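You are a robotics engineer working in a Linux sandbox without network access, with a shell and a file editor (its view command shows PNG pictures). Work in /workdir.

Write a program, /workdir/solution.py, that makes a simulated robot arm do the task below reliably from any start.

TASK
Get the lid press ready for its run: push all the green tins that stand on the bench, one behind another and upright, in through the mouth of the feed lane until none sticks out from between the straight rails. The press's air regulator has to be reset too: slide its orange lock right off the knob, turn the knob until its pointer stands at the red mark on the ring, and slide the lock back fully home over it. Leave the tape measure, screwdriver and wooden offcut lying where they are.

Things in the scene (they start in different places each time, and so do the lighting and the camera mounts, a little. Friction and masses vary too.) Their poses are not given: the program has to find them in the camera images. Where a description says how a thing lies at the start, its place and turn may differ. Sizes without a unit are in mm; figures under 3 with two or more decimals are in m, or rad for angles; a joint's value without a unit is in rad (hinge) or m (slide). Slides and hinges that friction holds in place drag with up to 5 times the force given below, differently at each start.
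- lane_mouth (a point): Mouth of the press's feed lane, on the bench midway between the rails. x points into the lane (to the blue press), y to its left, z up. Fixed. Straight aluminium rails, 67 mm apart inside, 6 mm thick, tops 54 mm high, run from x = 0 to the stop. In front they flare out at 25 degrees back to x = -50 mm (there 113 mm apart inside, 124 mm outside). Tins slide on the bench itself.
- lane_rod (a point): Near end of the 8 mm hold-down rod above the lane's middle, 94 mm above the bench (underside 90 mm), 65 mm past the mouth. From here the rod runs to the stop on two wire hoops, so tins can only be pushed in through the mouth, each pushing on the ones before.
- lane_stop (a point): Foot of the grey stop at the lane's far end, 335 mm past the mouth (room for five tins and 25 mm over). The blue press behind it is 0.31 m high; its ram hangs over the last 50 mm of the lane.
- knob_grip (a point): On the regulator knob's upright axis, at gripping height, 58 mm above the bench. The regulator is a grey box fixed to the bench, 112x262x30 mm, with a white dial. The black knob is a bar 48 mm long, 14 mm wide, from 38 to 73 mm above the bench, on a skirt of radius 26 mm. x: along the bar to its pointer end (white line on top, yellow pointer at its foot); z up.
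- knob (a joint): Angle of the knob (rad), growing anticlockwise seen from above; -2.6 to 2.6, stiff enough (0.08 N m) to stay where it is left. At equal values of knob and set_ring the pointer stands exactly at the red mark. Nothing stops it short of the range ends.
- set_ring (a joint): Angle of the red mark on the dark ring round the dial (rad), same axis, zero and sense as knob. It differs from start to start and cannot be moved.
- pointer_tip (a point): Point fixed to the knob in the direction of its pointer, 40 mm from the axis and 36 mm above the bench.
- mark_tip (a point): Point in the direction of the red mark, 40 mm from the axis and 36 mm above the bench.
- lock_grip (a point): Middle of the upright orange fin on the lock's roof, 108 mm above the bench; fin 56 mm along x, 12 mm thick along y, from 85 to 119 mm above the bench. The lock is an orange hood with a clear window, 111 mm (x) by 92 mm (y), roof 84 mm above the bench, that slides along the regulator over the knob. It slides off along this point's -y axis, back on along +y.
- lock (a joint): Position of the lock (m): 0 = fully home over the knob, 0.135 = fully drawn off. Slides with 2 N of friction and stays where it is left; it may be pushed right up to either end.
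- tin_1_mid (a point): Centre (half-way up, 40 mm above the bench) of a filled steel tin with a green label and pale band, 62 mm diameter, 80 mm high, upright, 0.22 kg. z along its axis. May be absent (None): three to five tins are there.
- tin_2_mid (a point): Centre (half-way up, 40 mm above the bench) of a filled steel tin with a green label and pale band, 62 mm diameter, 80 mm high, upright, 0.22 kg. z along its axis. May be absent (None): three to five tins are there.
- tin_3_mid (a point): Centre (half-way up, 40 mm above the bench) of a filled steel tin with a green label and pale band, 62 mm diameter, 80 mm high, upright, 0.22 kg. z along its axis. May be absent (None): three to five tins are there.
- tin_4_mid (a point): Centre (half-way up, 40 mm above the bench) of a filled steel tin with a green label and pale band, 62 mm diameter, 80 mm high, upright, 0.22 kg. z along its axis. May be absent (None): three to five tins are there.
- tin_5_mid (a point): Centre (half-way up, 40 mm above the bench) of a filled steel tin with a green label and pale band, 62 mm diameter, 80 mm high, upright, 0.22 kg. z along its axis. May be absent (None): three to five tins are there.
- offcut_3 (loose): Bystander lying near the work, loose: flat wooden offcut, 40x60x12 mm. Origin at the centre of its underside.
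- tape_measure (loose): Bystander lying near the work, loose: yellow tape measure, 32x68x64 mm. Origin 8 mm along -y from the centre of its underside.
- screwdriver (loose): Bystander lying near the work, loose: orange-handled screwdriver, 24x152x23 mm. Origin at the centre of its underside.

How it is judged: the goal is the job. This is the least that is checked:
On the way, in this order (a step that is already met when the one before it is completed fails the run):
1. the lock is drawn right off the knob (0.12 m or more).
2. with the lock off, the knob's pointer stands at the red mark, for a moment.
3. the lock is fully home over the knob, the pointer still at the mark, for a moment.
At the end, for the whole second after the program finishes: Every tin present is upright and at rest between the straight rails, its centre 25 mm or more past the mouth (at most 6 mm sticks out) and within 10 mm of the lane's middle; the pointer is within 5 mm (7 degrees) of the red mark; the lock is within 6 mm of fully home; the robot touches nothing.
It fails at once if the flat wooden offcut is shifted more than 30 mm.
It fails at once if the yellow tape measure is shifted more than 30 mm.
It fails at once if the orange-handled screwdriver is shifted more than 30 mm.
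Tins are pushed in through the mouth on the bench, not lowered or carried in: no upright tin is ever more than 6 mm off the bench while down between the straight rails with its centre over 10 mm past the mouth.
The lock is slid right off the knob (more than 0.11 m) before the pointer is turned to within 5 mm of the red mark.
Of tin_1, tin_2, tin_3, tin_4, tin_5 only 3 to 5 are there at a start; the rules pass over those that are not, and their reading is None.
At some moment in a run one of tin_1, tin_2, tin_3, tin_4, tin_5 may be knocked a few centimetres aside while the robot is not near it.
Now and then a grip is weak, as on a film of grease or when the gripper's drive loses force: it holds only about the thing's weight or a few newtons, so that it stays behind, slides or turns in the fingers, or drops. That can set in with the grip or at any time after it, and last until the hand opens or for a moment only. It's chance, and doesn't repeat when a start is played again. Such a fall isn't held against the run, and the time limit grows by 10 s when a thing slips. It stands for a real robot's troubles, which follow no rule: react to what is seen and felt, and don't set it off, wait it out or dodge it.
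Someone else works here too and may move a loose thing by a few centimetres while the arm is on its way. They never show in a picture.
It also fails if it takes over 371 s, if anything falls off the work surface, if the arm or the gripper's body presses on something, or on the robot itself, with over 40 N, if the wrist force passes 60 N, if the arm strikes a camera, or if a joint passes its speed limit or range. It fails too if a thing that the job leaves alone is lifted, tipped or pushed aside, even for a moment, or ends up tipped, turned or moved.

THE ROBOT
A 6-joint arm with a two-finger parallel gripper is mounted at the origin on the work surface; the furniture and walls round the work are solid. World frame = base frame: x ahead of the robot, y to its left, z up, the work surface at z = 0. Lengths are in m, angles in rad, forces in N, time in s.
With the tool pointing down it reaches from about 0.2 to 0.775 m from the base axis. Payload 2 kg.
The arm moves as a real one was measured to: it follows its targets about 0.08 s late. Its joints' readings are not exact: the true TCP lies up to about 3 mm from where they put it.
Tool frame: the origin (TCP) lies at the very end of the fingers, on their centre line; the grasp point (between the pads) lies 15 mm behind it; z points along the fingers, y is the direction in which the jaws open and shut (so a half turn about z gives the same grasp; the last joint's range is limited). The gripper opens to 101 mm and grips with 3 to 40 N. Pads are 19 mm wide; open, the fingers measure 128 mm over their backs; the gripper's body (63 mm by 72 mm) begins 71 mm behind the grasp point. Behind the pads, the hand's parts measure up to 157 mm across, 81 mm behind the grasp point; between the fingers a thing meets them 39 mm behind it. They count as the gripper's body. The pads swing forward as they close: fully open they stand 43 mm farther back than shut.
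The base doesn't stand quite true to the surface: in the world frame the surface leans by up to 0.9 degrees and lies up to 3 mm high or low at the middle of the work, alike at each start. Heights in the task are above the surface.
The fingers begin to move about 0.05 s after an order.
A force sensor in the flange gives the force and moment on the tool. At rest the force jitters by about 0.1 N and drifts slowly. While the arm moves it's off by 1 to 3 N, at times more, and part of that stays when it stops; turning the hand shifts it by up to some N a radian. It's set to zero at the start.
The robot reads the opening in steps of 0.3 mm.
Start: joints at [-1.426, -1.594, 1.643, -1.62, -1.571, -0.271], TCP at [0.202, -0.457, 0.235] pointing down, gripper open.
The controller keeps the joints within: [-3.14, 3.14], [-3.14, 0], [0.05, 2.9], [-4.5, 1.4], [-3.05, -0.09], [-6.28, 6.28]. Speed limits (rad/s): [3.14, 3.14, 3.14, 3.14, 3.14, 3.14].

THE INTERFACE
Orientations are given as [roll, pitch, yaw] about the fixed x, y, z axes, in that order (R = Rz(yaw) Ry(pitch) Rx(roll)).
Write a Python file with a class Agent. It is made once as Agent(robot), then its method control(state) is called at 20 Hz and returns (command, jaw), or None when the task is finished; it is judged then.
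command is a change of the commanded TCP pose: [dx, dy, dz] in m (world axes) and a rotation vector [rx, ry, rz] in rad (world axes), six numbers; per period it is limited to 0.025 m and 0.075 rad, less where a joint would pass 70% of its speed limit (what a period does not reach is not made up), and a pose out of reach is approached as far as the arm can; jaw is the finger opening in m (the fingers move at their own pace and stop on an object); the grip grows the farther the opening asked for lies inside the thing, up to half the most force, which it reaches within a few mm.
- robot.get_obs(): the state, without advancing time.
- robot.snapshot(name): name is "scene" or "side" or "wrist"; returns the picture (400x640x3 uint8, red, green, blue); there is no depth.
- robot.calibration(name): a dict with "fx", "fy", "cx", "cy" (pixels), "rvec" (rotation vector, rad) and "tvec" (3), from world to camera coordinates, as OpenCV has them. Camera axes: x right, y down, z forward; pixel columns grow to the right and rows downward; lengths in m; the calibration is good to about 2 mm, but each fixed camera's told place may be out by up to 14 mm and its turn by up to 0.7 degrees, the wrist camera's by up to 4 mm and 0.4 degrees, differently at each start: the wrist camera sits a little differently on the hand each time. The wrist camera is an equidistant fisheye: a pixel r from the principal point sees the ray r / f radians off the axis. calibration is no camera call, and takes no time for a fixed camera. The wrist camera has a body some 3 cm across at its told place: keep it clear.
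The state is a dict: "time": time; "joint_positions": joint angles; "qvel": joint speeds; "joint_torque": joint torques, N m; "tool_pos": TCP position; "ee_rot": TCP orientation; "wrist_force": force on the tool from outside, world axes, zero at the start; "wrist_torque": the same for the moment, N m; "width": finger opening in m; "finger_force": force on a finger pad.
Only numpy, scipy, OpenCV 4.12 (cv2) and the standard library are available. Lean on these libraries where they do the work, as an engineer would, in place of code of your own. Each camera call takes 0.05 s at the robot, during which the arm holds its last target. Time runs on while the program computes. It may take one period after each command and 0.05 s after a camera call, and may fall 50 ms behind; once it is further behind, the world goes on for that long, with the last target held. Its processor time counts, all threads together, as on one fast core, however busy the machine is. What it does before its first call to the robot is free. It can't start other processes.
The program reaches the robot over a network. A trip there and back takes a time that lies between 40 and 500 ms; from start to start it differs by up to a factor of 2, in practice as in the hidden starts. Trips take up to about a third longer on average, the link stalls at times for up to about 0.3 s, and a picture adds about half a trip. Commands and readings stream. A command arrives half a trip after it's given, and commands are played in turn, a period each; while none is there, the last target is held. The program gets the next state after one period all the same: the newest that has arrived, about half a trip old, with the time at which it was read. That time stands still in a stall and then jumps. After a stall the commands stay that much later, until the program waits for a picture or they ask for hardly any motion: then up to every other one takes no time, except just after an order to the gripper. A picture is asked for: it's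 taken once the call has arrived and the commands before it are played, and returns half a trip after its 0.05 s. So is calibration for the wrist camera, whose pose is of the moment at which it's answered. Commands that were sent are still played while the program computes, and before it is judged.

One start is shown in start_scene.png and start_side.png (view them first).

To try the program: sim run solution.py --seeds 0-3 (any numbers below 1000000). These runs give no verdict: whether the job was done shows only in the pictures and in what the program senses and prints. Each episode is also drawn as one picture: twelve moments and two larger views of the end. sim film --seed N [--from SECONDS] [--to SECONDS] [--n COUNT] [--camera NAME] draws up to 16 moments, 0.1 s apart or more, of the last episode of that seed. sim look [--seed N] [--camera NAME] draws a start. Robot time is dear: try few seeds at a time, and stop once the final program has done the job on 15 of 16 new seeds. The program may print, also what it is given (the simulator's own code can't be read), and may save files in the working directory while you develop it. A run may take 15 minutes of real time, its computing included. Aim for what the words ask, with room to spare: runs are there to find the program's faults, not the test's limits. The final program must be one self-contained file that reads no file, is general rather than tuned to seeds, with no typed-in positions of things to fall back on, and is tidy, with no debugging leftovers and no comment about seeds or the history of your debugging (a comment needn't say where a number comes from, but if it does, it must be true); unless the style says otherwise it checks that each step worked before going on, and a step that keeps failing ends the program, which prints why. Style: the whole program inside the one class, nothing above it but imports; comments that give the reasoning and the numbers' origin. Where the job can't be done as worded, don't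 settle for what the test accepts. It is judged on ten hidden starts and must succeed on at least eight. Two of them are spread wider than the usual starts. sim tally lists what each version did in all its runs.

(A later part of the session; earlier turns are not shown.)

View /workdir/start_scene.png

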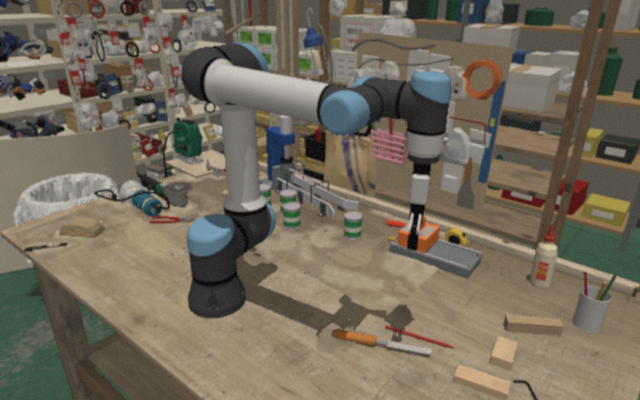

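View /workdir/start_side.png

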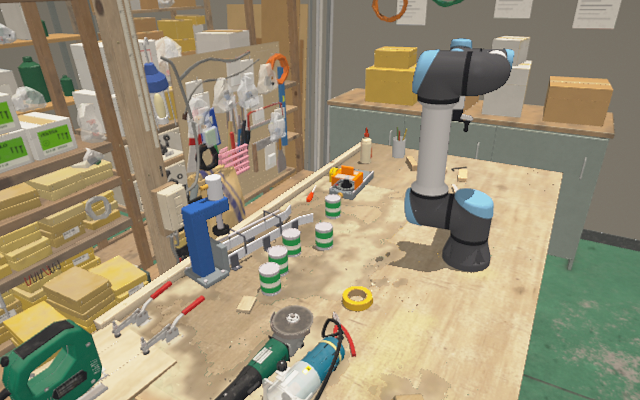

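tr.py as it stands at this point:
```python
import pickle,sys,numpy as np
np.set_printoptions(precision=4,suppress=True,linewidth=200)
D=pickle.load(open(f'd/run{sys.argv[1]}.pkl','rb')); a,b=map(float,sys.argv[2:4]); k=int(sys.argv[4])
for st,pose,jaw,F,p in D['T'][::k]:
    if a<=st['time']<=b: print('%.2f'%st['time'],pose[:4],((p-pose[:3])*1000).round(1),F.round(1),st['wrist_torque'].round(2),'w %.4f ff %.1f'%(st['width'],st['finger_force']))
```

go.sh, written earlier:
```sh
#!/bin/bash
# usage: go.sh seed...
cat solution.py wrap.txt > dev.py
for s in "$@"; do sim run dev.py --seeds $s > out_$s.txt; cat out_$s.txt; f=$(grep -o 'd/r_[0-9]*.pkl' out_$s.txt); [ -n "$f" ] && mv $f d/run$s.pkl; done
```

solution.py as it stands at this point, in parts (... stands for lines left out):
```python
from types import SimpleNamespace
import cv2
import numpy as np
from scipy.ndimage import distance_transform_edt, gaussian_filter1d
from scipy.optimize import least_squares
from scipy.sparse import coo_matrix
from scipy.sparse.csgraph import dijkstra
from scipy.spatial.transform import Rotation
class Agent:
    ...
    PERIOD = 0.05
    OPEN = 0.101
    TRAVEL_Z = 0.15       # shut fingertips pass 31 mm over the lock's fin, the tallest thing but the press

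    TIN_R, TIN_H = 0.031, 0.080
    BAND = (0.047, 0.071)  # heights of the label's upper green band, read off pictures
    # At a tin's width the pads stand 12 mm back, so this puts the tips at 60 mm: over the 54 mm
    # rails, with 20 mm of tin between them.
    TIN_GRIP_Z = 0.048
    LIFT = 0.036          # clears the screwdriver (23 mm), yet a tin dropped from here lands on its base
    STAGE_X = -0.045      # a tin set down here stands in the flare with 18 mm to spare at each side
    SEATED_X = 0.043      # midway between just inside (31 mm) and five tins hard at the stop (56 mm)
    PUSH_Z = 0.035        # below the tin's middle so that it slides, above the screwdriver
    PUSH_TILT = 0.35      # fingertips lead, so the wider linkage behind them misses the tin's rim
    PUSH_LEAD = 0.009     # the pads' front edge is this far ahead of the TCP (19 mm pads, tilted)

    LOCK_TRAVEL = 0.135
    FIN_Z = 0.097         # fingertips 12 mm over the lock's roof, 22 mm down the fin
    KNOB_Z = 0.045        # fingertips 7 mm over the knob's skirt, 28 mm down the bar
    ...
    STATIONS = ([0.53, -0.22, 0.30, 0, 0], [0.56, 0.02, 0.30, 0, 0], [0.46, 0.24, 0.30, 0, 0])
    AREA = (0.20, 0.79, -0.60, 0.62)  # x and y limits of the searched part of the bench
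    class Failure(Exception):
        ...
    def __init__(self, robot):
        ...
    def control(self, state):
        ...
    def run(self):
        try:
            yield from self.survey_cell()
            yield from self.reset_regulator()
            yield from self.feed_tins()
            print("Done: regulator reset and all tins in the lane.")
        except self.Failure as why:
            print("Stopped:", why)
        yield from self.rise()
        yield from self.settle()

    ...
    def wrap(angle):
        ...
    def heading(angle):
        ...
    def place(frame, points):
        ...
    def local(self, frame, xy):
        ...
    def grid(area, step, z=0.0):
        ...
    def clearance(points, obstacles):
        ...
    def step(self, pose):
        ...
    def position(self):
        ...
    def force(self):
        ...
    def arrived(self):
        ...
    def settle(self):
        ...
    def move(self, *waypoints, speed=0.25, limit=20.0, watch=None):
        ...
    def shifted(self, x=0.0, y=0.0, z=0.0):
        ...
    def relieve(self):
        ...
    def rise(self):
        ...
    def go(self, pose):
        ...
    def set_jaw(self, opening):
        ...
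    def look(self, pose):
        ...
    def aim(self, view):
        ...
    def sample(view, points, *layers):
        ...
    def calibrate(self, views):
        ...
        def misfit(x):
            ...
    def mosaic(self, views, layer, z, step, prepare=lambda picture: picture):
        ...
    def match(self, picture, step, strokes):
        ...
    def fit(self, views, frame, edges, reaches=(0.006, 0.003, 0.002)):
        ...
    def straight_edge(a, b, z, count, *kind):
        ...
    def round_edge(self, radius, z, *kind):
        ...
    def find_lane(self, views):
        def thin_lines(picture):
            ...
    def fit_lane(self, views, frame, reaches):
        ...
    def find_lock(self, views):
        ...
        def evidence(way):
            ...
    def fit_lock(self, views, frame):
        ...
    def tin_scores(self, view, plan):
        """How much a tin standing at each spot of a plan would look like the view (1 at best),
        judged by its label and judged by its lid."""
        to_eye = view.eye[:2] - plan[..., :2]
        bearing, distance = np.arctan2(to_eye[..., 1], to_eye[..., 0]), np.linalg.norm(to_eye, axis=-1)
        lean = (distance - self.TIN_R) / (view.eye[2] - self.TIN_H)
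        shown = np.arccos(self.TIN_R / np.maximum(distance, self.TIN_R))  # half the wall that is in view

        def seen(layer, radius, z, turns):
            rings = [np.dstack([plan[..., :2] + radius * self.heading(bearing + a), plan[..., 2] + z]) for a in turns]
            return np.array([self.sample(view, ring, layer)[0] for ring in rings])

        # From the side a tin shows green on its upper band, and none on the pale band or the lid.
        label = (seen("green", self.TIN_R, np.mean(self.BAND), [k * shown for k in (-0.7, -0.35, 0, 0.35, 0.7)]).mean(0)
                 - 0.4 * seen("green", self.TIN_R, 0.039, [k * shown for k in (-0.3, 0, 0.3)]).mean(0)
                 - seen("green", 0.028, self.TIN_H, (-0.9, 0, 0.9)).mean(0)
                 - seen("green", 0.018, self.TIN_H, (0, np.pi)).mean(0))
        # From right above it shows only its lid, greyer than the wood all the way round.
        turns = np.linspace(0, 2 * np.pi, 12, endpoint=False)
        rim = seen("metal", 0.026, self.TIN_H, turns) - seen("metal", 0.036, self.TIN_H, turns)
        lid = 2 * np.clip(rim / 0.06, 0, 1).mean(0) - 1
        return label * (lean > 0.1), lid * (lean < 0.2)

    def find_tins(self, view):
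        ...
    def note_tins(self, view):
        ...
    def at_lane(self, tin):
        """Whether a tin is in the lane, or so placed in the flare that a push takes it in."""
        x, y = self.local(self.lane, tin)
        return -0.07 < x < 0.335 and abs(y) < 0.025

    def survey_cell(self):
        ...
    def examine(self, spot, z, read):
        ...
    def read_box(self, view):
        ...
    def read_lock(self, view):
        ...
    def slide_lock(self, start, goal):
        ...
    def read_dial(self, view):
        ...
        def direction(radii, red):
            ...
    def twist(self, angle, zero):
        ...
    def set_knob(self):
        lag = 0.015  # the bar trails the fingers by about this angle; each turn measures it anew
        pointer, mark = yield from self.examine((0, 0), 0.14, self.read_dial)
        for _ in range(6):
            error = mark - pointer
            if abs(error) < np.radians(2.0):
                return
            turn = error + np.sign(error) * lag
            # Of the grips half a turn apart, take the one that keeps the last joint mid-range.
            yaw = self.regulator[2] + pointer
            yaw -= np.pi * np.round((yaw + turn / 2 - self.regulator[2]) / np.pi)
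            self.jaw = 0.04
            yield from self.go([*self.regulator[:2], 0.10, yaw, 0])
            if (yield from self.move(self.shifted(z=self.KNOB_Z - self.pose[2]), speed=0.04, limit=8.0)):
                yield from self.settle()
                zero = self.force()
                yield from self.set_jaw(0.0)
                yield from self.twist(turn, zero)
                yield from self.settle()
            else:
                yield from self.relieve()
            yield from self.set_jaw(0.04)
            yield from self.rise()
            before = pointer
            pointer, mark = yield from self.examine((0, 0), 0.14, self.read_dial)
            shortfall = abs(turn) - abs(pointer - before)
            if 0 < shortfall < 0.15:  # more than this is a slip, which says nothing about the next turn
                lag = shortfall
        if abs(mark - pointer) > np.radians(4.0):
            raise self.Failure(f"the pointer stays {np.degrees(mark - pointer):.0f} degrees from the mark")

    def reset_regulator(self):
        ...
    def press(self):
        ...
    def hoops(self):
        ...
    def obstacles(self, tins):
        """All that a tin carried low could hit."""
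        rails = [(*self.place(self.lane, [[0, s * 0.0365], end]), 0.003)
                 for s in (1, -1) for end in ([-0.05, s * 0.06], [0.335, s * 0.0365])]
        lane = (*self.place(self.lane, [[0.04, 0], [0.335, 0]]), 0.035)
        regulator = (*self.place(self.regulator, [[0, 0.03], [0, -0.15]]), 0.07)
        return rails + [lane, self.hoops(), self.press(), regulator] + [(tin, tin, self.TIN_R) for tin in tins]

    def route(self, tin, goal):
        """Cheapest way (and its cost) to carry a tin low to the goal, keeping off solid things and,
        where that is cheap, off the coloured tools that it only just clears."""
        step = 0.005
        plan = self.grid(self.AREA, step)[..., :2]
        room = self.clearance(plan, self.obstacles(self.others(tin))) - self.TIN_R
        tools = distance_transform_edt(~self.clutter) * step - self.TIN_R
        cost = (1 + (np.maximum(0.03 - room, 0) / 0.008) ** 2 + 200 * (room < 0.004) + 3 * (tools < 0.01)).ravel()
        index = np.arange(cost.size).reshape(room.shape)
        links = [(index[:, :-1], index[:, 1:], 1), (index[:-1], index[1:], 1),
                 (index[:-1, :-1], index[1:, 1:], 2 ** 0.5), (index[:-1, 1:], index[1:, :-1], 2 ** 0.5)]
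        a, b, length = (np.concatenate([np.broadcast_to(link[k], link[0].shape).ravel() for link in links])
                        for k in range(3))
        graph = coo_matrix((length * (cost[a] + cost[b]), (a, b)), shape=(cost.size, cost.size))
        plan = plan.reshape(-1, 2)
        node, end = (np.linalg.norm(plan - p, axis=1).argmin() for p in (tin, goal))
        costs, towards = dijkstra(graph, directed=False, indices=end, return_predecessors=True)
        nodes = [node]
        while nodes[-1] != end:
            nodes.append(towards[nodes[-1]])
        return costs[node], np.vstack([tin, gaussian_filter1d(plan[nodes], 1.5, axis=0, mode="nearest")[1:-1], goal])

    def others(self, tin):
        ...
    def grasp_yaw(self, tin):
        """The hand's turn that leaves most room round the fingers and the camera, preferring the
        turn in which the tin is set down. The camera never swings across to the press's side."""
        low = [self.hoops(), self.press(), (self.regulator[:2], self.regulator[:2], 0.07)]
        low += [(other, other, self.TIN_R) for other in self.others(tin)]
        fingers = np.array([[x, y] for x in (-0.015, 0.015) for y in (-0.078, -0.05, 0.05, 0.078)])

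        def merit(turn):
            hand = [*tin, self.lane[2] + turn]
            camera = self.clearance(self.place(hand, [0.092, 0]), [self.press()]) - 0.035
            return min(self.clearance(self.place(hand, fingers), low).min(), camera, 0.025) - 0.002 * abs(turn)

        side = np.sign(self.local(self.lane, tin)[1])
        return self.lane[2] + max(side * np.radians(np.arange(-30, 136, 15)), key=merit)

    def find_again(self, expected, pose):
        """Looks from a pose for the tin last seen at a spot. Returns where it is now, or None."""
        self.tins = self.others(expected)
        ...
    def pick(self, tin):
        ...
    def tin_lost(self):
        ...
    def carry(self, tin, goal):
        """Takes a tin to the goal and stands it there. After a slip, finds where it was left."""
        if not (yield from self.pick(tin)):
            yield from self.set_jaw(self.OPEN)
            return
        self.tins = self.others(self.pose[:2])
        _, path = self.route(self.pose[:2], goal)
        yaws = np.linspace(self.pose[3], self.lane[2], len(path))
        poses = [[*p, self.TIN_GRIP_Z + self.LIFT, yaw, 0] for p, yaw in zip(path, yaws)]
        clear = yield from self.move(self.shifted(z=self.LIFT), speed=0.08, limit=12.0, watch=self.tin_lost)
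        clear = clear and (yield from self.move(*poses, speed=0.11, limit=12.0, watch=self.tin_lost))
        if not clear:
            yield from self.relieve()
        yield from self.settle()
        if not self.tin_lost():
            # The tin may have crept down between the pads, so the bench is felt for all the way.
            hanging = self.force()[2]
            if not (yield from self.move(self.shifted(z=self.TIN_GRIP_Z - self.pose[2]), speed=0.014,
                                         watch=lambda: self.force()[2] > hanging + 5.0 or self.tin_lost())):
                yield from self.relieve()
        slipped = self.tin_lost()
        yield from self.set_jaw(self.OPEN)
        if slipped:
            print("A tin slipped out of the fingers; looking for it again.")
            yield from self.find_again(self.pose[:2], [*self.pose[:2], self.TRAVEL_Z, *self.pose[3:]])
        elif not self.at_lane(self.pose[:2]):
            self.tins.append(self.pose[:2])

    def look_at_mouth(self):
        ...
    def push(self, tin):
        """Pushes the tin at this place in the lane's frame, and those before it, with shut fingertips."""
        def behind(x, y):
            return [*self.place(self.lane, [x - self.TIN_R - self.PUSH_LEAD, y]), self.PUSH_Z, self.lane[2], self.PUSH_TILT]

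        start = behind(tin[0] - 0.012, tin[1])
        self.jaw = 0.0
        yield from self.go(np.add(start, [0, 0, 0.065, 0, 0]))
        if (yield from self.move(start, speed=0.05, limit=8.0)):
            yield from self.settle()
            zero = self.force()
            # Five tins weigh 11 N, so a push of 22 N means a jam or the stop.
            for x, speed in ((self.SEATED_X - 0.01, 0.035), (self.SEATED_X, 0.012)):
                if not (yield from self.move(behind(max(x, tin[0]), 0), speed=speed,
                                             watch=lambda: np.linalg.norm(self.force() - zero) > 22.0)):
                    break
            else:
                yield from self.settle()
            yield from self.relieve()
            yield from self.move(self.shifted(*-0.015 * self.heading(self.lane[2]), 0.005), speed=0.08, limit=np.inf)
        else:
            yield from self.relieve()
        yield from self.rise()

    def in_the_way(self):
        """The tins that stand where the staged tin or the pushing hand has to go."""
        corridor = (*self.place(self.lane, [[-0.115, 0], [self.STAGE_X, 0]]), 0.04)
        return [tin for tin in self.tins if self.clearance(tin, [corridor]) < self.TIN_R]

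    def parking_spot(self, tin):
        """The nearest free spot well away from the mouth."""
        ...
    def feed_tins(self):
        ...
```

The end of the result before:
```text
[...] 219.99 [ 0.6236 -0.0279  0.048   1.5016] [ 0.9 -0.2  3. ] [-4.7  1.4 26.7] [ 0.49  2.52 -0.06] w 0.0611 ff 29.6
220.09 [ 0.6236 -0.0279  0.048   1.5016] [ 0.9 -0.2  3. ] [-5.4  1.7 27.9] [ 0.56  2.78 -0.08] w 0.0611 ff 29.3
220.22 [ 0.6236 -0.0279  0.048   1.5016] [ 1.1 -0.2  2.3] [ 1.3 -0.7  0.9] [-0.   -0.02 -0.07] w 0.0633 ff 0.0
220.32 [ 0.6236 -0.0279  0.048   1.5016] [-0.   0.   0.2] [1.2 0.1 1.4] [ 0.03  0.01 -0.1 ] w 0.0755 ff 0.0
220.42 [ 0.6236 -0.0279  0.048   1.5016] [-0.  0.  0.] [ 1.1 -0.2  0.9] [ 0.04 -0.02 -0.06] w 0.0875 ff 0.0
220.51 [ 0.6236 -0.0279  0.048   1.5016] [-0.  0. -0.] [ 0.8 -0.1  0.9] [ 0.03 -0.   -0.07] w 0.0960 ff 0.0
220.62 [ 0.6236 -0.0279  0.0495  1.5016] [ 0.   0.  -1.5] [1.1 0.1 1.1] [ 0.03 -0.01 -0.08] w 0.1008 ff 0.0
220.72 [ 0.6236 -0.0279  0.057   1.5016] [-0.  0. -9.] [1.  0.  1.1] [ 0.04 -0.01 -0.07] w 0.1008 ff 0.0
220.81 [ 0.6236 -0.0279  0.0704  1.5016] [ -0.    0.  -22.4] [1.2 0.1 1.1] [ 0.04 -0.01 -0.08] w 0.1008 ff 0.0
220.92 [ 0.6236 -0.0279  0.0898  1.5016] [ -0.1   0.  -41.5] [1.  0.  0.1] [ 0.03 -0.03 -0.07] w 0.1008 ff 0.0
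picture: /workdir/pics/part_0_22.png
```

```bash
cd /workdir; python3 tr.py 22 210.2 216 2 | cut -c1-140; python3 - <<'E'
import pickle,numpy as np
for n in (1,22,36):
    D=pickle.load(open(f'/workdir/d/run{n}.pkl','rb')); T=D['T']
    for i in range(1,len(T)):
        if T[i][2]>.1 and T[i-1][2]==.05: print(n,round(T[i][0]['time']),'ff',round(T[i][0]['finger_force'],1),'Fz',max(t[3][2] for t in T[i-10:i+8]).round(1))
E
```

View /workdir/pics/part_0_22.png

```text
210.22 [0.4314 0.2967 0.048  1.5016] [ 0.1  0.2 -0. ] [1.4 0.3 0.6] [ 0.04 -0.03 -0.12] w 0.1008 ff 0.0
210.32 [0.4314 0.2967 0.048  1.5016] [-0.  0. -0.] [1.3 0.4 0.9] [ 0.06 -0.02 -0.09] w 0.0951 ff 0.0
210.41 [0.4314 0.2967 0.048  1.5016] [-0.  0. -0.] [1.4 0.6 0.4] [ 0.04 -0.03 -0.09] w 0.0866 ff 0.0
210.52 [0.4314 0.2967 0.048  1.5016] [-0.  0. -0.] [1.4 0.5 0.7] [ 0.05 -0.03 -0.09] w 0.0730 ff 0.0
210.62 [0.4314 0.2967 0.048  1.5016] [0.2 0.1 0.3] [1.6 0.5 3.7] [-0.04  0.07 -0.06] w 0.0613 ff 21.8
210.71 [0.4314 0.2967 0.048  1.5016] [0.2 0.1 0.2] [1.5 0.1 3.6] [-0.03 -0.02 -0.09] w 0.0613 ff 21.8
210.80 [0.4314 0.2967 0.0507 1.5016] [ 0.2  0.1 -2.5] [1.3 0.1 3.7] [-0.03 -0.03 -0.07] w 0.0613 ff 21.8
210.91 [0.4314 0.2967 0.057  1.5016] [ 0.2  0.1 -8.8] [ 1.3 -0.1  4. ] [-0.02 -0.04 -0.06] w 0.0613 ff 21.8
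211.02 [0.4314 0.2967 0.0642 1.5016] [ -0.1  -0.  -15.7] [ 1.4  0.2 -3.4] [ 0.02 -0.02 -0.1 ] w 0.0613 ff 22.9
211.08 [0.4314 0.2967 0.0714 1.5016] [ -0.3  -0.1 -21.4] [ 0.9  0.4 -3.4] [ 0.01 -0.03 -0.09] w 0.0613 ff 22.9
211.21 [0.4314 0.2967 0.0786 1.5016] [ -0.3  -0.1 -21.3] [ 1.1  0.  -2.8] [ 0.03 -0.04 -0.07] w 0.0613 ff 22.9
211.32 [0.4314 0.2967 0.0831 1.5016] [ -0.2  -0.1 -18. ] [ 1.8  0.1 -2.5] [ 0.02 -0.05 -0.1 ] w 0.0613 ff 22.9
211.38 [0.4318 0.2962 0.084  1.5016] [ -0.5   0.5 -14.2] [ 1.4 -0.2 -2.6] [ 0.03 -0.06 -0.08] w 0.0613 ff 22.9
211.51 [0.4335 0.2932 0.084  1.5016] [-2.2  3.5 -5.9] [ 1.2 -0.2 -1.7] [ 0.03 -0.03 -0.08] w 0.0613 ff 22.9
211.61 [0.4369 0.2881 0.084  1.5016] [-5.5  8.6 -1.4] [ 1.4  0.1 -1.9] [ 0.03 -0.04 -0.09] w 0.0613 ff 22.9
211.68 [0.4431 0.2819 0.084  1.5016] [-11.5  14.4  -0.3] [ 1.5  0.2 -2.3] [ 0.09 -0.01 -0.09] w 0.0613 ff 22.9
211.79 [0.4508 0.2742 0.084  1.5016] [-17.8  19.5  -0.2] [ 0.8  0.3 -2. ] [ 0.12  0.02 -0.06] w 0.0613 ff 22.9
211.92 [0.4585 0.2665 0.084  1.5016] [-21.2  21.1  -0.2] [ 0.9  1.1 -2.3] [ 0.07  0.05 -0.11] w 0.0613 ff 22.9
212.02 [0.4663 0.2587 0.084  1.5016] [-22.6  22.4  -0.2] [ 0.5  0.4 -1.9] [ 0.06  0.01 -0.06] w 0.0613 ff 22.9
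212.12 [0.474  0.251  0.084  1.5016] [-22.7  22.5  -0.2] [ 1.   1.2 -2.2] [ 0.06 -0.   -0.07] w 0.0613 ff 22.9
212.20 [0.4816 0.2433 0.084  1.5016] [-23.9  23.8  -0.2] [ 1.1 -0.1 -1.9] [ 0.04 -0.01 -0.09] w 0.0613 ff 22.9
212.31 [0.4888 0.2351 0.084  1.5016] [-22.8  23.6  -0.2] [ 1.3  0.5 -1.6] [ 0.04 -0.01 -0.09] w 0.0613 ff 22.9
212.42 [0.4938 0.2255 0.084  1.5016] [-19.4  24.9  -0.2] [ 1.2 -0.4 -1.5] [ 0.04 -0.02 -0.08] w 0.0613 ff 22.9
212.49 [0.495  0.2147 0.084  1.5016] [-14.8  29.9  -0.3] [ 0.9  0.5 -1.7] [ 0.03 -0.03 -0.06] w 0.0613 ff 22.9
212.61 [0.495  0.2038 0.084  1.5016] [-6.5 31.2 -0.3] [ 1.9  1.2 -1.8] [ 0.07 -0.07 -0.08] w 0.0613 ff 22.9
212.72 [0.495  0.1929 0.084  1.5016] [-1.5 31.6 -0.3] [ 1.3  0.9 -2.2] [ 0.07 -0.13 -0.1 ] w 0.0613 ff 22.9
212.81 [0.495  0.182  0.084  1.5016] [-0.4 32.7 -0.3] [ 0.7 -0.1 -2.9] [-0.02 -0.05 -0.1 ] w 0.0613 ff 22.9
212.92 [0.495  0.1711 0.084  1.5016] [-0.2 32.6 -0.3] [ 1.5  0.7 -1.9] [ 0.08 -0.01 -0.12] w 0.0613 ff 22.9
213.00 [0.495  0.1602 0.084  1.5016] [-0.2 34.5 -0.3] [ 0.6  0.7 -2.2] [ 0.05 -0.02 -0.08] w 0.0613 ff 22.9
213.12 [0.495  0.1493 0.084  1.5016] [-0.2 32.7 -0.2] [ 0.9  0.3 -2. ] [ 0.05 -0.03 -0.1 ] w 0.0613 ff 22.9
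213.20 [0.495  0.1384 0.084  1.5016] [-0.2 34.5 -0.2] [ 2.   0.9 -1.9] [ 0.03 -0.05 -0.1 ] w 0.0613 ff 22.9
213.32 [0.495  0.1275 0.084  1.5016] [-0.2 32.7 -0.2] [ 1.4  0.  -1.9] [ 0.03 -0.04 -0.11] w 0.0613 ff 22.9
213.42 [0.495  0.1166 0.084  1.5016] [-0.2 32.7 -0.2] [ 1.4  1.5 -2.4] [ 0.03 -0.04 -0.1 ] w 0.0613 ff 22.9
213.51 [0.495  0.1057 0.084  1.5016] [-0.2 33.6 -0.2] [ 1.3  0.7 -2.2] [ 0.03 -0.04 -0.08] w 0.0613 ff 22.9
213.61 [0.495  0.0948 0.084  1.5016] [-0.2 33.6 -0.2] [ 1.6 -0.8 -2.2] [ 0.03 -0.04 -0.08] w 0.0613 ff 22.9
213.71 [0.495  0.0839 0.084  1.5016] [-0.2 33.6 -0.2] [ 1.3  0.4 -1.8] [ 0.04 -0.03 -0.1 ] w 0.0613 ff 22.9
213.78 [0.495  0.073  0.084  1.5016] [-0.2 36.4 -0.2] [ 1.   0.9 -2.1] [ 0.05 -0.04 -0.1 ] w 0.0613 ff 22.9
213.90 [0.495  0.0621 0.084  1.5016] [-0.2 34.5 -0.2] [ 1.7  0.5 -2.1] [ 0.05 -0.01 -0.06] w 0.0613 ff 22.9
214.01 [0.495  0.0512 0.084  1.5016] [-0.2 33.6 -0.2] [ 1.1  0.4 -1.4] [ 0.05 -0.04 -0.09] w 0.0613 ff 22.9
214.12 [0.495  0.0403 0.084  1.5016] [-0.2 32.7 -0.2] [ 0.4  1.1 -2.9] [ 0.06  0.1  -0.08] w 0.0611 ff 27.6
214.22 [0.495  0.0294 0.084  1.5016] [-0.2 32.7 -0.2] [ 0.7  0.3 -1.6] [ 0.03 -0.04 -0.1 ] w 0.0611 ff 27.6
214.32 [0.495  0.0185 0.084  1.5016] [-0.2 32.8 -0.2] [ 1.2 -0.1 -2.6] [ 0.05 -0.01 -0.07] w 0.0611 ff 27.6
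214.41 [0.495  0.0076 0.084  1.5016] [-0.2 33.7 -0.2] [ 0.8 -0.2 -2.3] [ 0.06 -0.04 -0.1 ] w 0.0611 ff 27.6
214.51 [ 0.495  -0.0033  0.084   1.5016] [-0.2 33.7 -0.2] [ 0.7  1.3 -1.9] [ 0.03 -0.03 -0.08] w 0.0611 ff 27.6
214.62 [ 0.495  -0.0142  0.084   1.5016] [-0.2 32.8 -0.2] [ 1.5  0.1 -2.3] [ 0.04 -0.02 -0.07] w 0.0611 ff 27.6
214.72 [ 0.4952 -0.0251  0.084   1.5016] [-0.4 32.8 -0.2] [ 0.6  0.1 -1.4] [ 0.05 -0.03 -0.09] w 0.0611 ff 27.6
214.81 [ 0.4971 -0.0358  0.084   1.5016] [-2.3 33.5 -0.2] [ 0.9  0.2 -2.2] [ 0.04 -0.03 -0.09] w 0.0611 ff 27.6
214.92 [ 0.5005 -0.0462  0.084   1.5016] [-5.6 32.1 -0.2] [ 1.6  0.  -2.4] [ 0.05 -0.02 -0.1 ] w 0.0611 ff 27.6
215.01 [ 0.5048 -0.0561  0.084   1.5016] [-9.7 32.1 -0.2] [ 1.4 -0.1 -3.1] [ 0.04  0.   -0.09] w 0.0611 ff 27.6
215.11 [ 0.5109 -0.0651  0.084   1.5016] [-14.1  30.4  -0.3] [ 1.  -0.4 -2.3] [ 0.03  0.02 -0.08] w 0.0611 ff 27.6
215.21 [ 0.5183 -0.0732  0.084   1.5016] [-18.3  28.   -0.2] [ 0.7  0.1 -2.4] [ 0.01 -0.01 -0.07] w 0.0611 ff 27.6
215.31 [ 0.5262 -0.0807  0.084   1.5016] [-21.8  25.6  -0.2] [ 1.4  0.5 -1.5] [ 0.    0.   -0.08] w 0.0611 ff 27.6
215.39 [ 0.535  -0.0871  0.084   1.5016] [-25.8  24.3  -0.2] [-0.   0.4 -3.3] [ 0.   -0.   -0.07] w 0.0611 ff 27.6
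215.49 [ 0.5455 -0.0897  0.084   1.5016] [-29.2  18.7  -0.2] [ 1.1  0.  -1.5] [ 0.02 -0.01 -0.09] w 0.0611 ff 27.6
215.62 [ 0.5564 -0.09    0.084   1.5016] [-30.3   9.5  -0.2] [-0.1  0.4 -1.9] [ 0.02  0.02 -0.07] w 0.0611 ff 27.6
215.72 [ 0.5673 -0.09    0.084   1.5016] [-32.3   3.3  -0.2] [ 0.8 -0.9 -2. ] [-0.04  0.03 -0.08] w 0.0611 ff 27.6
215.81 [ 0.5781 -0.0898  0.084   1.5016] [-33.8   0.4  -0.2] [ 0.9 -0.4 -2.7] [-0.07 -0.   -0.06] w 0.0611 ff 27.6
215.91 [ 0.5887 -0.0876  0.084   1.5016] [-33.5  -2.4  -0.2] [ 1.  -0.  -3.1] [ 0.02 -0.03 -0.07] w 0.0611 ff 27.6
1 79 ff 22.8 Fz 10.0
1 105 ff 22.5 Fz 7.4
1 132 ff 22.8 Fz 11.8
1 162 ff 22.8 Fz 3.7
1 193 ff 23.1 Fz 1.0
22 67 ff 4.1 Fz 10.2
22 83 ff 22.9 Fz 7.8
22 109 ff 22.6 Fz 8.3
22 138 ff 22.8 Fz 1.1
22 174 ff 22.7 Fz 1.4
22 220 ff 27.6 Fz 34.8
36 75 ff 22.7 Fz 10.0
```

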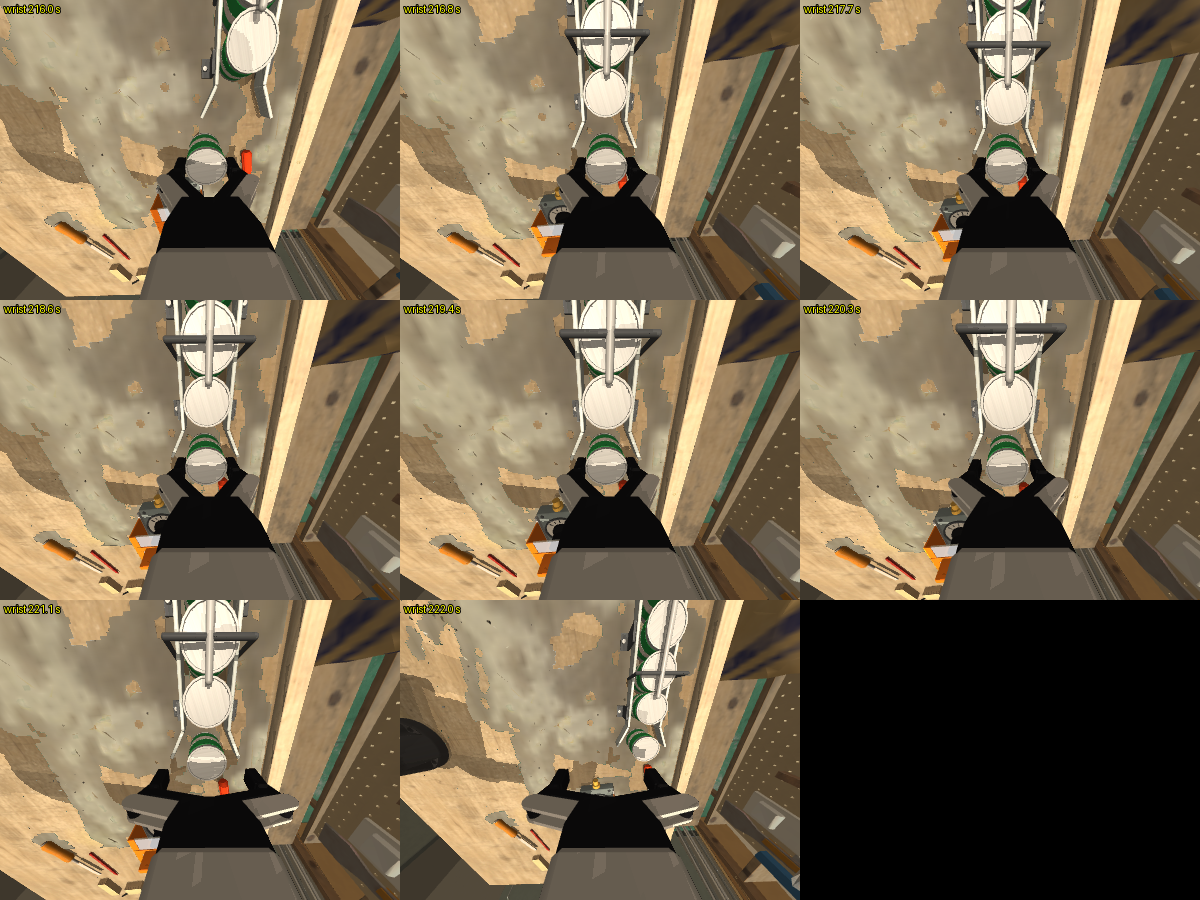

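```bash
cd /workdir; python3 - <<'E'
t=open('solution.py').read()
def rep(a,b):
    global t
    assert t.count(a)==1,(t.count(a),a)
    t=t.replace(a,b)
def between(a,b,new):
    global t
    i=t.index(a); j=t.index(b,i); t=t[:i]+new+t[j:]
rep("STAGE_X = -0.045      # a tin set down here stands in the flare with 18 mm to spare at each side","STAGE_X = -0.040      # a tin set down here stands in the flare with 16 mm to spare at each side")
rep("return label * (lean > 0.1), lid * (lean < 0.2)","# Beyond a lean of 1.6 (58 degrees) tins hide one another and are too small to place.\n        return label * (lean > 0.1) * (lean < 1.6), lid * (lean < 0.2)")
rep("return -0.07 < x < 0.335 and abs(y) < 0.025","return -0.07 < x < 0.45 and abs(y) < (0.025 if x < 0 else 0.055)")
rep('''        if not clear:
            yield from self.relieve()
        yield from self.settle()
        if not self.tin_lost():
            # The tin may have crept down between the pads, so the bench is felt for all the way.
            hanging = self.force()[2]
            if not (yield from self.move(self.shifted(z=self.TIN_GRIP_Z - self.pose[2]), speed=0.014,
                                         watch=lambda: self.force()[2] > hanging + 5.0 or self.tin_lost())):
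                yield from self.relieve()
        slipped = self.tin_lost()
''','''        if not clear and not self.tin_lost():
            yield from self.relieve()
        yield from self.settle()
        slipped = self.tin_lost()
        if not slipped:
            # The tin may have crept down between the pads and meet the bench early. That is felt a
            # round trip late, so the grip is eased until the pads would slide rather than press.
            self.jaw = 2 * self.TIN_R - 0.001
            hanging = self.force()[2]
            yield from self.move(self.shifted(z=self.TIN_GRIP_Z + 0.001 - self.pose[2]), speed=0.014,
                                 watch=lambda: self.force()[2] > hanging + 5.0)
''')
rep("(np.maximum(0.03 - room, 0) / 0.008) ** 2 + 200 * (room < 0.004) + 3 * (tools < 0.01)","(np.maximum(0.02 - room, 0) / 0.004) ** 2 + 200 * (room < 0.004) + 8 * (tools < 0.008)")
rep('''"""All that a tin carried low could hit."""''','''"""All that a tin carried low could hit; other tins count 10 mm larger, for the fingers."""''')
rep("[(tin, tin, self.TIN_R) for tin in tins]","[(tin, tin, self.TIN_R + 0.01) for tin in tins]")
between("        low = [self.hoops()","        side = np.sign(self.local(self.lane, tin)[1])",'''        fixtures = [self.hoops(), self.press(), (self.regulator[:2], self.regulator[:2], 0.072)]
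        tins = [(other, other, self.TIN_R) for other in self.others(tin)]
        # Outlines of the open linkage, and of the pads once closing has swung them below the lids.
        linkage = [[x, y] for x in (-0.015, 0.015) for y in (-0.078, -0.05, 0.05, 0.078)]
        pads = [[x, y] for x in (-0.01, 0.01) for y in (-0.06, -0.035, 0.035, 0.06)]

        def merit(turn):
            hand = [*tin, self.lane[2] + turn]
            camera = self.clearance(self.place(hand, [0.092, 0]), [self.press()]) - 0.035
            solid = min(self.clearance(self.place(hand, linkage), fixtures).min(), camera, 0.02)
            loose = min(self.clearance(self.place(hand, pads), tins).min(), 0.015)
            return 4 * solid + loose - 0.002 * abs(turn)

''')
rep('''        yield from self.go(np.add(start, [0, 0, 0.065, 0, 0]))
        if (yield''','''        view = yield from self.look(np.add(start, [0, 0, 0.065, 0, 0]))
        if any(np.linalg.norm(other - start[:2]) < self.TIN_R + 0.014 for other in self.note_tins(view)):
            return  # a tin has been moved to where the fingers would come down
        if (yield''')
rep("        yield from self.rise()\n\n    def in_the_way","\n    def in_the_way")
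open('solution.py','w').write(t)
E
cat > summ.py <<'E'
import pickle,numpy as np,sys
for n in sys.argv[1:]:
    T=pickle.load(open(f'/workdir/d/run{n}.pkl','rb'))['T']
    print(n,'setdown (ff,Fz):',[(float(round(T[i-3][0]['finger_force'],1)),float(max(t[3][2] for t in T[i-10:i+8]).round(1))) for i in range(1,len(T)) if T[i][2]>.1 and .06<T[i-1][2]<.062])
E
./go.sh 8 36 100 101; python3 summ.py 8 36 100 101
```

```text
seed 8: ran (167.14 s, 7.0 s of it while the program computed)
  peaks (forces smoothed over 0.04 s; joint_speed as a share of its limit): {'wrist_N': 25.98, 'joint_speed': 0.48}; upsets: ['tin_5 knocked at 16.1 s', 'tin_2 was moved 16 mm at 94.2 s']
  printed:
    12.2 cal [ 0.0013 -0.0006 -0.0003  0.0004 -0.0022 -0.0052] [-0.0002 -0.0109  0.    ] [ 0.     -0.     -0.0061] bias [2.5904 3.8184 0.    ] 
     lane [ 0.6195 -0.0193  1.5313] reg [ 0.4799 -0.3665 -0.1141] tins [0.4169 0.1159 0.4356 0.4613 0.3496 0.2547]
    17.4 read_box v5 0.4788 -0.3657 -0.1064
    18.7 read_lock v6 0.0017 [ 0.4799 -0.3676]
    27.9   cut [ 0.4652 -0.5058  0.097  -0.1064  0.    ] F [-3.7 19.7  9.8] w 0.0162 0.004
    29.7 read_lock v7 0.1353 [ 0.465  -0.5003]
    31.5 read_dial v8 -1.6658 -0.1189
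    42.7 read_dial v9 -0.105 -0.1187
    44.6 read_lock v10 0.1349 [ 0.465  -0.5004]
    53.8   cut [ 0.4799 -0.3606  0.097  -0.1064  0.    ] F [  9.  -11.2  -9.7] w 0.0162 0.004
    55.6 read_lock v11 -0.0 [ 0.48   -0.3662]
    60.2 mouth v13 None left 3
    67.5 pick [0.4162 0.1174] [0.4148 0.1163 0.048  1.5309] True 0.0613 20.2
    77.4 mouth v16 [-0.0396  0.0009] left 2
    88.0 mouth v18 [0.0424 0.0005] left 2
    98.0 pick [0.3496 0.2547] [0.3554 0.3261 0.048  1.5309] True 0.0613 21.1
    110.1 mouth v22 [-0.0393  0.0004] left 1
    121.5 mouth v24 [0.0423 0.0004] left 1
    130.0 pick [0.4446 0.4749] [0.4448 0.4741 0.048  1.5309] True 0.0613 23.8
    143.3 mouth v27 [-0.039   0.0005] left 0
    154.2 mouth v29 [0.0422 0.0002] left 0
    164.9 mouth v33 [0.0422 0.0002] left 0
    Done: regulator reset and all tins in the lane.
    LOG d/r_1799224399.pkl
seed 8 drawn, picture: /workdir/pics/film_10_8.png
1 run
seed 36: ran (218.21 s, 9.1 s of it while the program computed)
  peaks (forces smoothed over 0.04 s; joint_speed as a share of its limit): {'wrist_N': 15.96, 'joint_speed': 0.46}; upsets: ['tin_3 knocked at 57.4 s']
  printed:
    12.3 cal [-0.0021 -0.0001 -0.0003 -0.0056  0.0021 -0.0002] [-0.0001 -0.0114  0.    ] [ 0.     -0.     -0.0086] bias [1.9945 0.6077 0.    ] 
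     lane [0.6237 0.0513 1.4466] reg [ 0.5773 -0.3619  0.2397] tins [ 0.5124 -0.1158  0.4838  0.0222  0.5224  0.2131  0.5222  0.31    0.3828  0.4409]
    17.3 read_box v5 0.5771 -0.3593 0.2407
    18.6 read_lock v6 0.0029 [ 0.5777 -0.3621]
    27.2   cut [ 0.6102 -0.4946  0.097   0.2407  0.    ] F [-3.6 10.2  6.2] w 0.0162 0.004
    29.1 read_lock v7 0.1352 [ 0.6092 -0.4906]
    30.9 read_dial v8 -1.9704 -0.0063
    43.6 read_dial v9 -0.0041 -0.0098
    45.5 read_lock v10 0.1352 [ 0.6092 -0.4906]
    54.3   cut [ 0.5759 -0.3552  0.097   0.2407  0.    ] F [ 1.8 -6.4 -5.9] w 0.0162 0.004
    55.9 read_lock v11 0.0002 [ 0.5766 -0.3595]
    60.7 mouth v13 None left 5
    70.0 pick [ 0.5124 -0.1158] [ 0.506  -0.1602  0.048   1.4473] True 0.0613 21.9
    78.3 mouth v17 [-0.0401  0.0005] left 4
    89.2 mouth v19 [0.042  0.0002] left 4
    96.3 pick [0.4834 0.0214] [0.4822 0.0217 0.048  1.4473] True 0.0613 20.7
    104.4 mouth v22 [-0.0399  0.0007] left 3
    115.3 mouth v24 [0.0417 0.    ] left 3
    122.9 pick [0.5224 0.2131] [0.523  0.2133 0.048  2.4945] True 0.0613 22.5
    132.8 mouth v27 [-0.0396  0.0002] left 2
    143.6 mouth v29 [0.0418 0.0001] left 2
    151.6 pick [0.5223 0.3106] [0.5223 0.3105 0.048  2.4945] True 0.0613 23.2
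    162.6 mouth v32 [-0.0397  0.0002] left 1
    173.4 mouth v34 [0.0415 0.0001] left 1
    181.9 pick [0.3828 0.4409] [0.3829 0.4404 0.048  1.4473] True 0.0613 22.9
    194.2 mouth v37 [-0.0391  0.0006] left 0
    205.1 mouth v39 [0.0413 0.    ] left 0
    215.9 mouth v43 [0.041  0.0001] left 0
    Done: regulator reset and all tins in the lane.
    LOG d/r_1799224637.pkl
seed 36 drawn, picture: /workdir/pics/film_11_36.png
1 run
seed 100: ran (158.44 s, 6.88 s of it while the program computed)
  peaks (forces smoothed over 0.04 s; joint_speed as a share of its limit): {'wrist_N': 16.92, 'joint_speed': 0.46}; upsets: ['tin_4 knocked at 8.1 s']
  printed:
    12.2 cal [ 0.0001 -0.0022 -0.0006 -0.001  -0.0005 -0.0056] [ 0.0004 -0.0112  0.    ] [ 0.     0.    -0.007] bias [2.356  0.3652 0.    ] 
     lane [0.64   0.0633 1.368 ] reg [ 0.5629 -0.3018  0.1753] tins [ 0.4994 -0.1179  0.5426  0.0547  0.4244  0.4425]
    17.2 read_box v5 0.5614 -0.2939 0.178
    18.5 read_lock v6 0.0082 [ 0.5632 -0.3019]
    26.9   cut [ 0.5864 -0.4312  0.097   0.178   0.    ] F [-4.3 10.4  5.2] w 0.0162 0.004
    28.6 read_lock v7 0.1351 [ 0.5853 -0.4268]
    30.5 read_dial v8 -1.9294 0.7721
    44.7 read_dial v9 0.7814 0.7728
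    46.5 read_lock v10 0.135 [ 0.5853 -0.4268]
    55.1   cut [ 0.5606 -0.2894  0.097   0.178   0.    ] F [ 2.4 -5.7 -4.3] w 0.0162 0.004
    56.9 read_lock v11 -0.0001 [ 0.5617 -0.2938]
    61.5 mouth v13 None left 3
    68.9 pick [ 0.4998 -0.1173] [ 0.4999 -0.1183  0.048   1.3675] True 0.0613 21.8
    77.2 mouth v16 [-0.0398  0.0004] left 2
    88.1 mouth v18 [0.0421 0.0001] left 2
    96.3 pick [0.4244 0.4425] [0.4246 0.4419 0.048  1.3675] True 0.0613 23.5
    109.0 mouth v21 [-0.0391  0.0006] left 1
    120.0 mouth v23 [ 0.0422 -0.    ] left 1
    126.7 pick [0.5426 0.056 ] [0.5433 0.0546 0.048  1.3675] True 0.0613 21.9
    134.9 mouth v26 [-0.0399  0.0004] left 0
    145.6 mouth v28 [ 0.042  -0.0001] left 0
    156.2 mouth v32 [0.042  0.0001] left 0
    Done: regulator reset and all tins in the lane.
    LOG d/r_1799224810.pkl
seed 100 drawn, picture: /workdir/pics/film_12_100.png
1 run
seed 101: ran (181.42 s, 8.03 s of it while the program computed)
  peaks (forces smoothed over 0.04 s; joint_speed as a share of its limit): {'wrist_N': 14.92, 'joint_speed': 0.46}; upsets: ['tin_2 knocked at 30.5 s']
  printed:
    11.8 cal [-0.0003 -0.0009 -0.0004  0.0015 -0.0012  0.0025] [ 0.0008 -0.0111  0.    ] [ 0.      0.     -0.0059] bias [-2.7437 -0.0699  0.    ] 
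     lane [0.5777 0.1378 1.4887] reg [ 0.5409 -0.3433 -0.1785] tins [ 0.4302 -0.0745  0.4382  0.0657  0.4313  0.4294  0.4274  0.1831]
    16.8 read_box v5 0.5431 -0.3326 -0.1807
    17.9 read_lock v6 0.0115 [ 0.541  -0.3439]
    26.0   cut [ 0.518  -0.4697  0.097  -0.1807  0.    ] F [0.6 6.9 5.5] w 0.0162 0.004
    27.6 read_lock v7 0.1348 [ 0.5188 -0.4652]
    29.4 read_dial v8 -1.9006 0.5619
    42.4 read_dial v9 0.5647 0.5592
    44.1 read_lock v10 0.135 [ 0.519  -0.4652]
    52.4   cut [ 0.5441 -0.3279  0.097  -0.1807  0.    ] F [ -1.  -12.8  -5.1] w 0.0162 0.004
    54.0 read_lock v11 0.0001 [ 0.5429 -0.3324]
    58.6 mouth v13 None left 4
    65.3 pick [0.4373 0.066 ] [0.4363 0.066  0.048  1.4895] True 0.0613 20.8
    73.2 mouth v16 [-0.04    0.0007] left 3
    83.6 mouth v18 [0.0421 0.0002] left 3
    90.7 pick [ 0.4298 -0.0734] [ 0.4296 -0.0743  0.048   1.4895] True 0.0613 20.4
    99.1 mouth v21 [-0.0402  0.0006] left 2
    109.7 mouth v23 [0.0422 0.0001] left 2
    116.4 pick [0.3906 0.1673] [0.3888 0.1668 0.048  1.4895] True 0.0613 20.3
    125.0 mouth v26 [-0.0399  0.0008] left 1
    135.5 mouth v28 [0.042  0.0002] left 1
    143.1 pick [0.4313 0.4294] [0.4313 0.4293 0.048  1.4895] True 0.0613 23.0
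    154.2 mouth v31 [-0.0395  0.0009] left 0
    164.8 mouth v33 [ 0.042 -0.   ] left 1
    166.9 pick [0.6007 0.0076] [0.6007 0.0076 0.12   1.4895] False 0.1008 0.0
    169.1 mouth v35 [0.0419 0.    ] left 0
    179.3 mouth v39 [0.0418 0.0001] left 0
    Done: regulator reset and all tins in the lane.
    LOG d/r_1799225019.pkl
seed 101 drawn, picture: /workdir/pics/film_13_101.png
1 run
8 setdown (ff,Fz): [(16.7, 0.8), (17.1, 1.0), (17.6, 0.6)]
36 setdown (ff,Fz): [(17.5, 2.7), (17.6, 0.8), (17.9, 0.7), (18.1, 0.7), (18.2, 0.9)]
100 setdown (ff,Fz): [(17.0, 0.8), (17.7, -1.3), (17.1, 1.5)]
101 setdown (ff,Fz): [(16.7, 0.9), (16.5, 2.9), (16.7, 1.3), (17.3, 1.0)]
```

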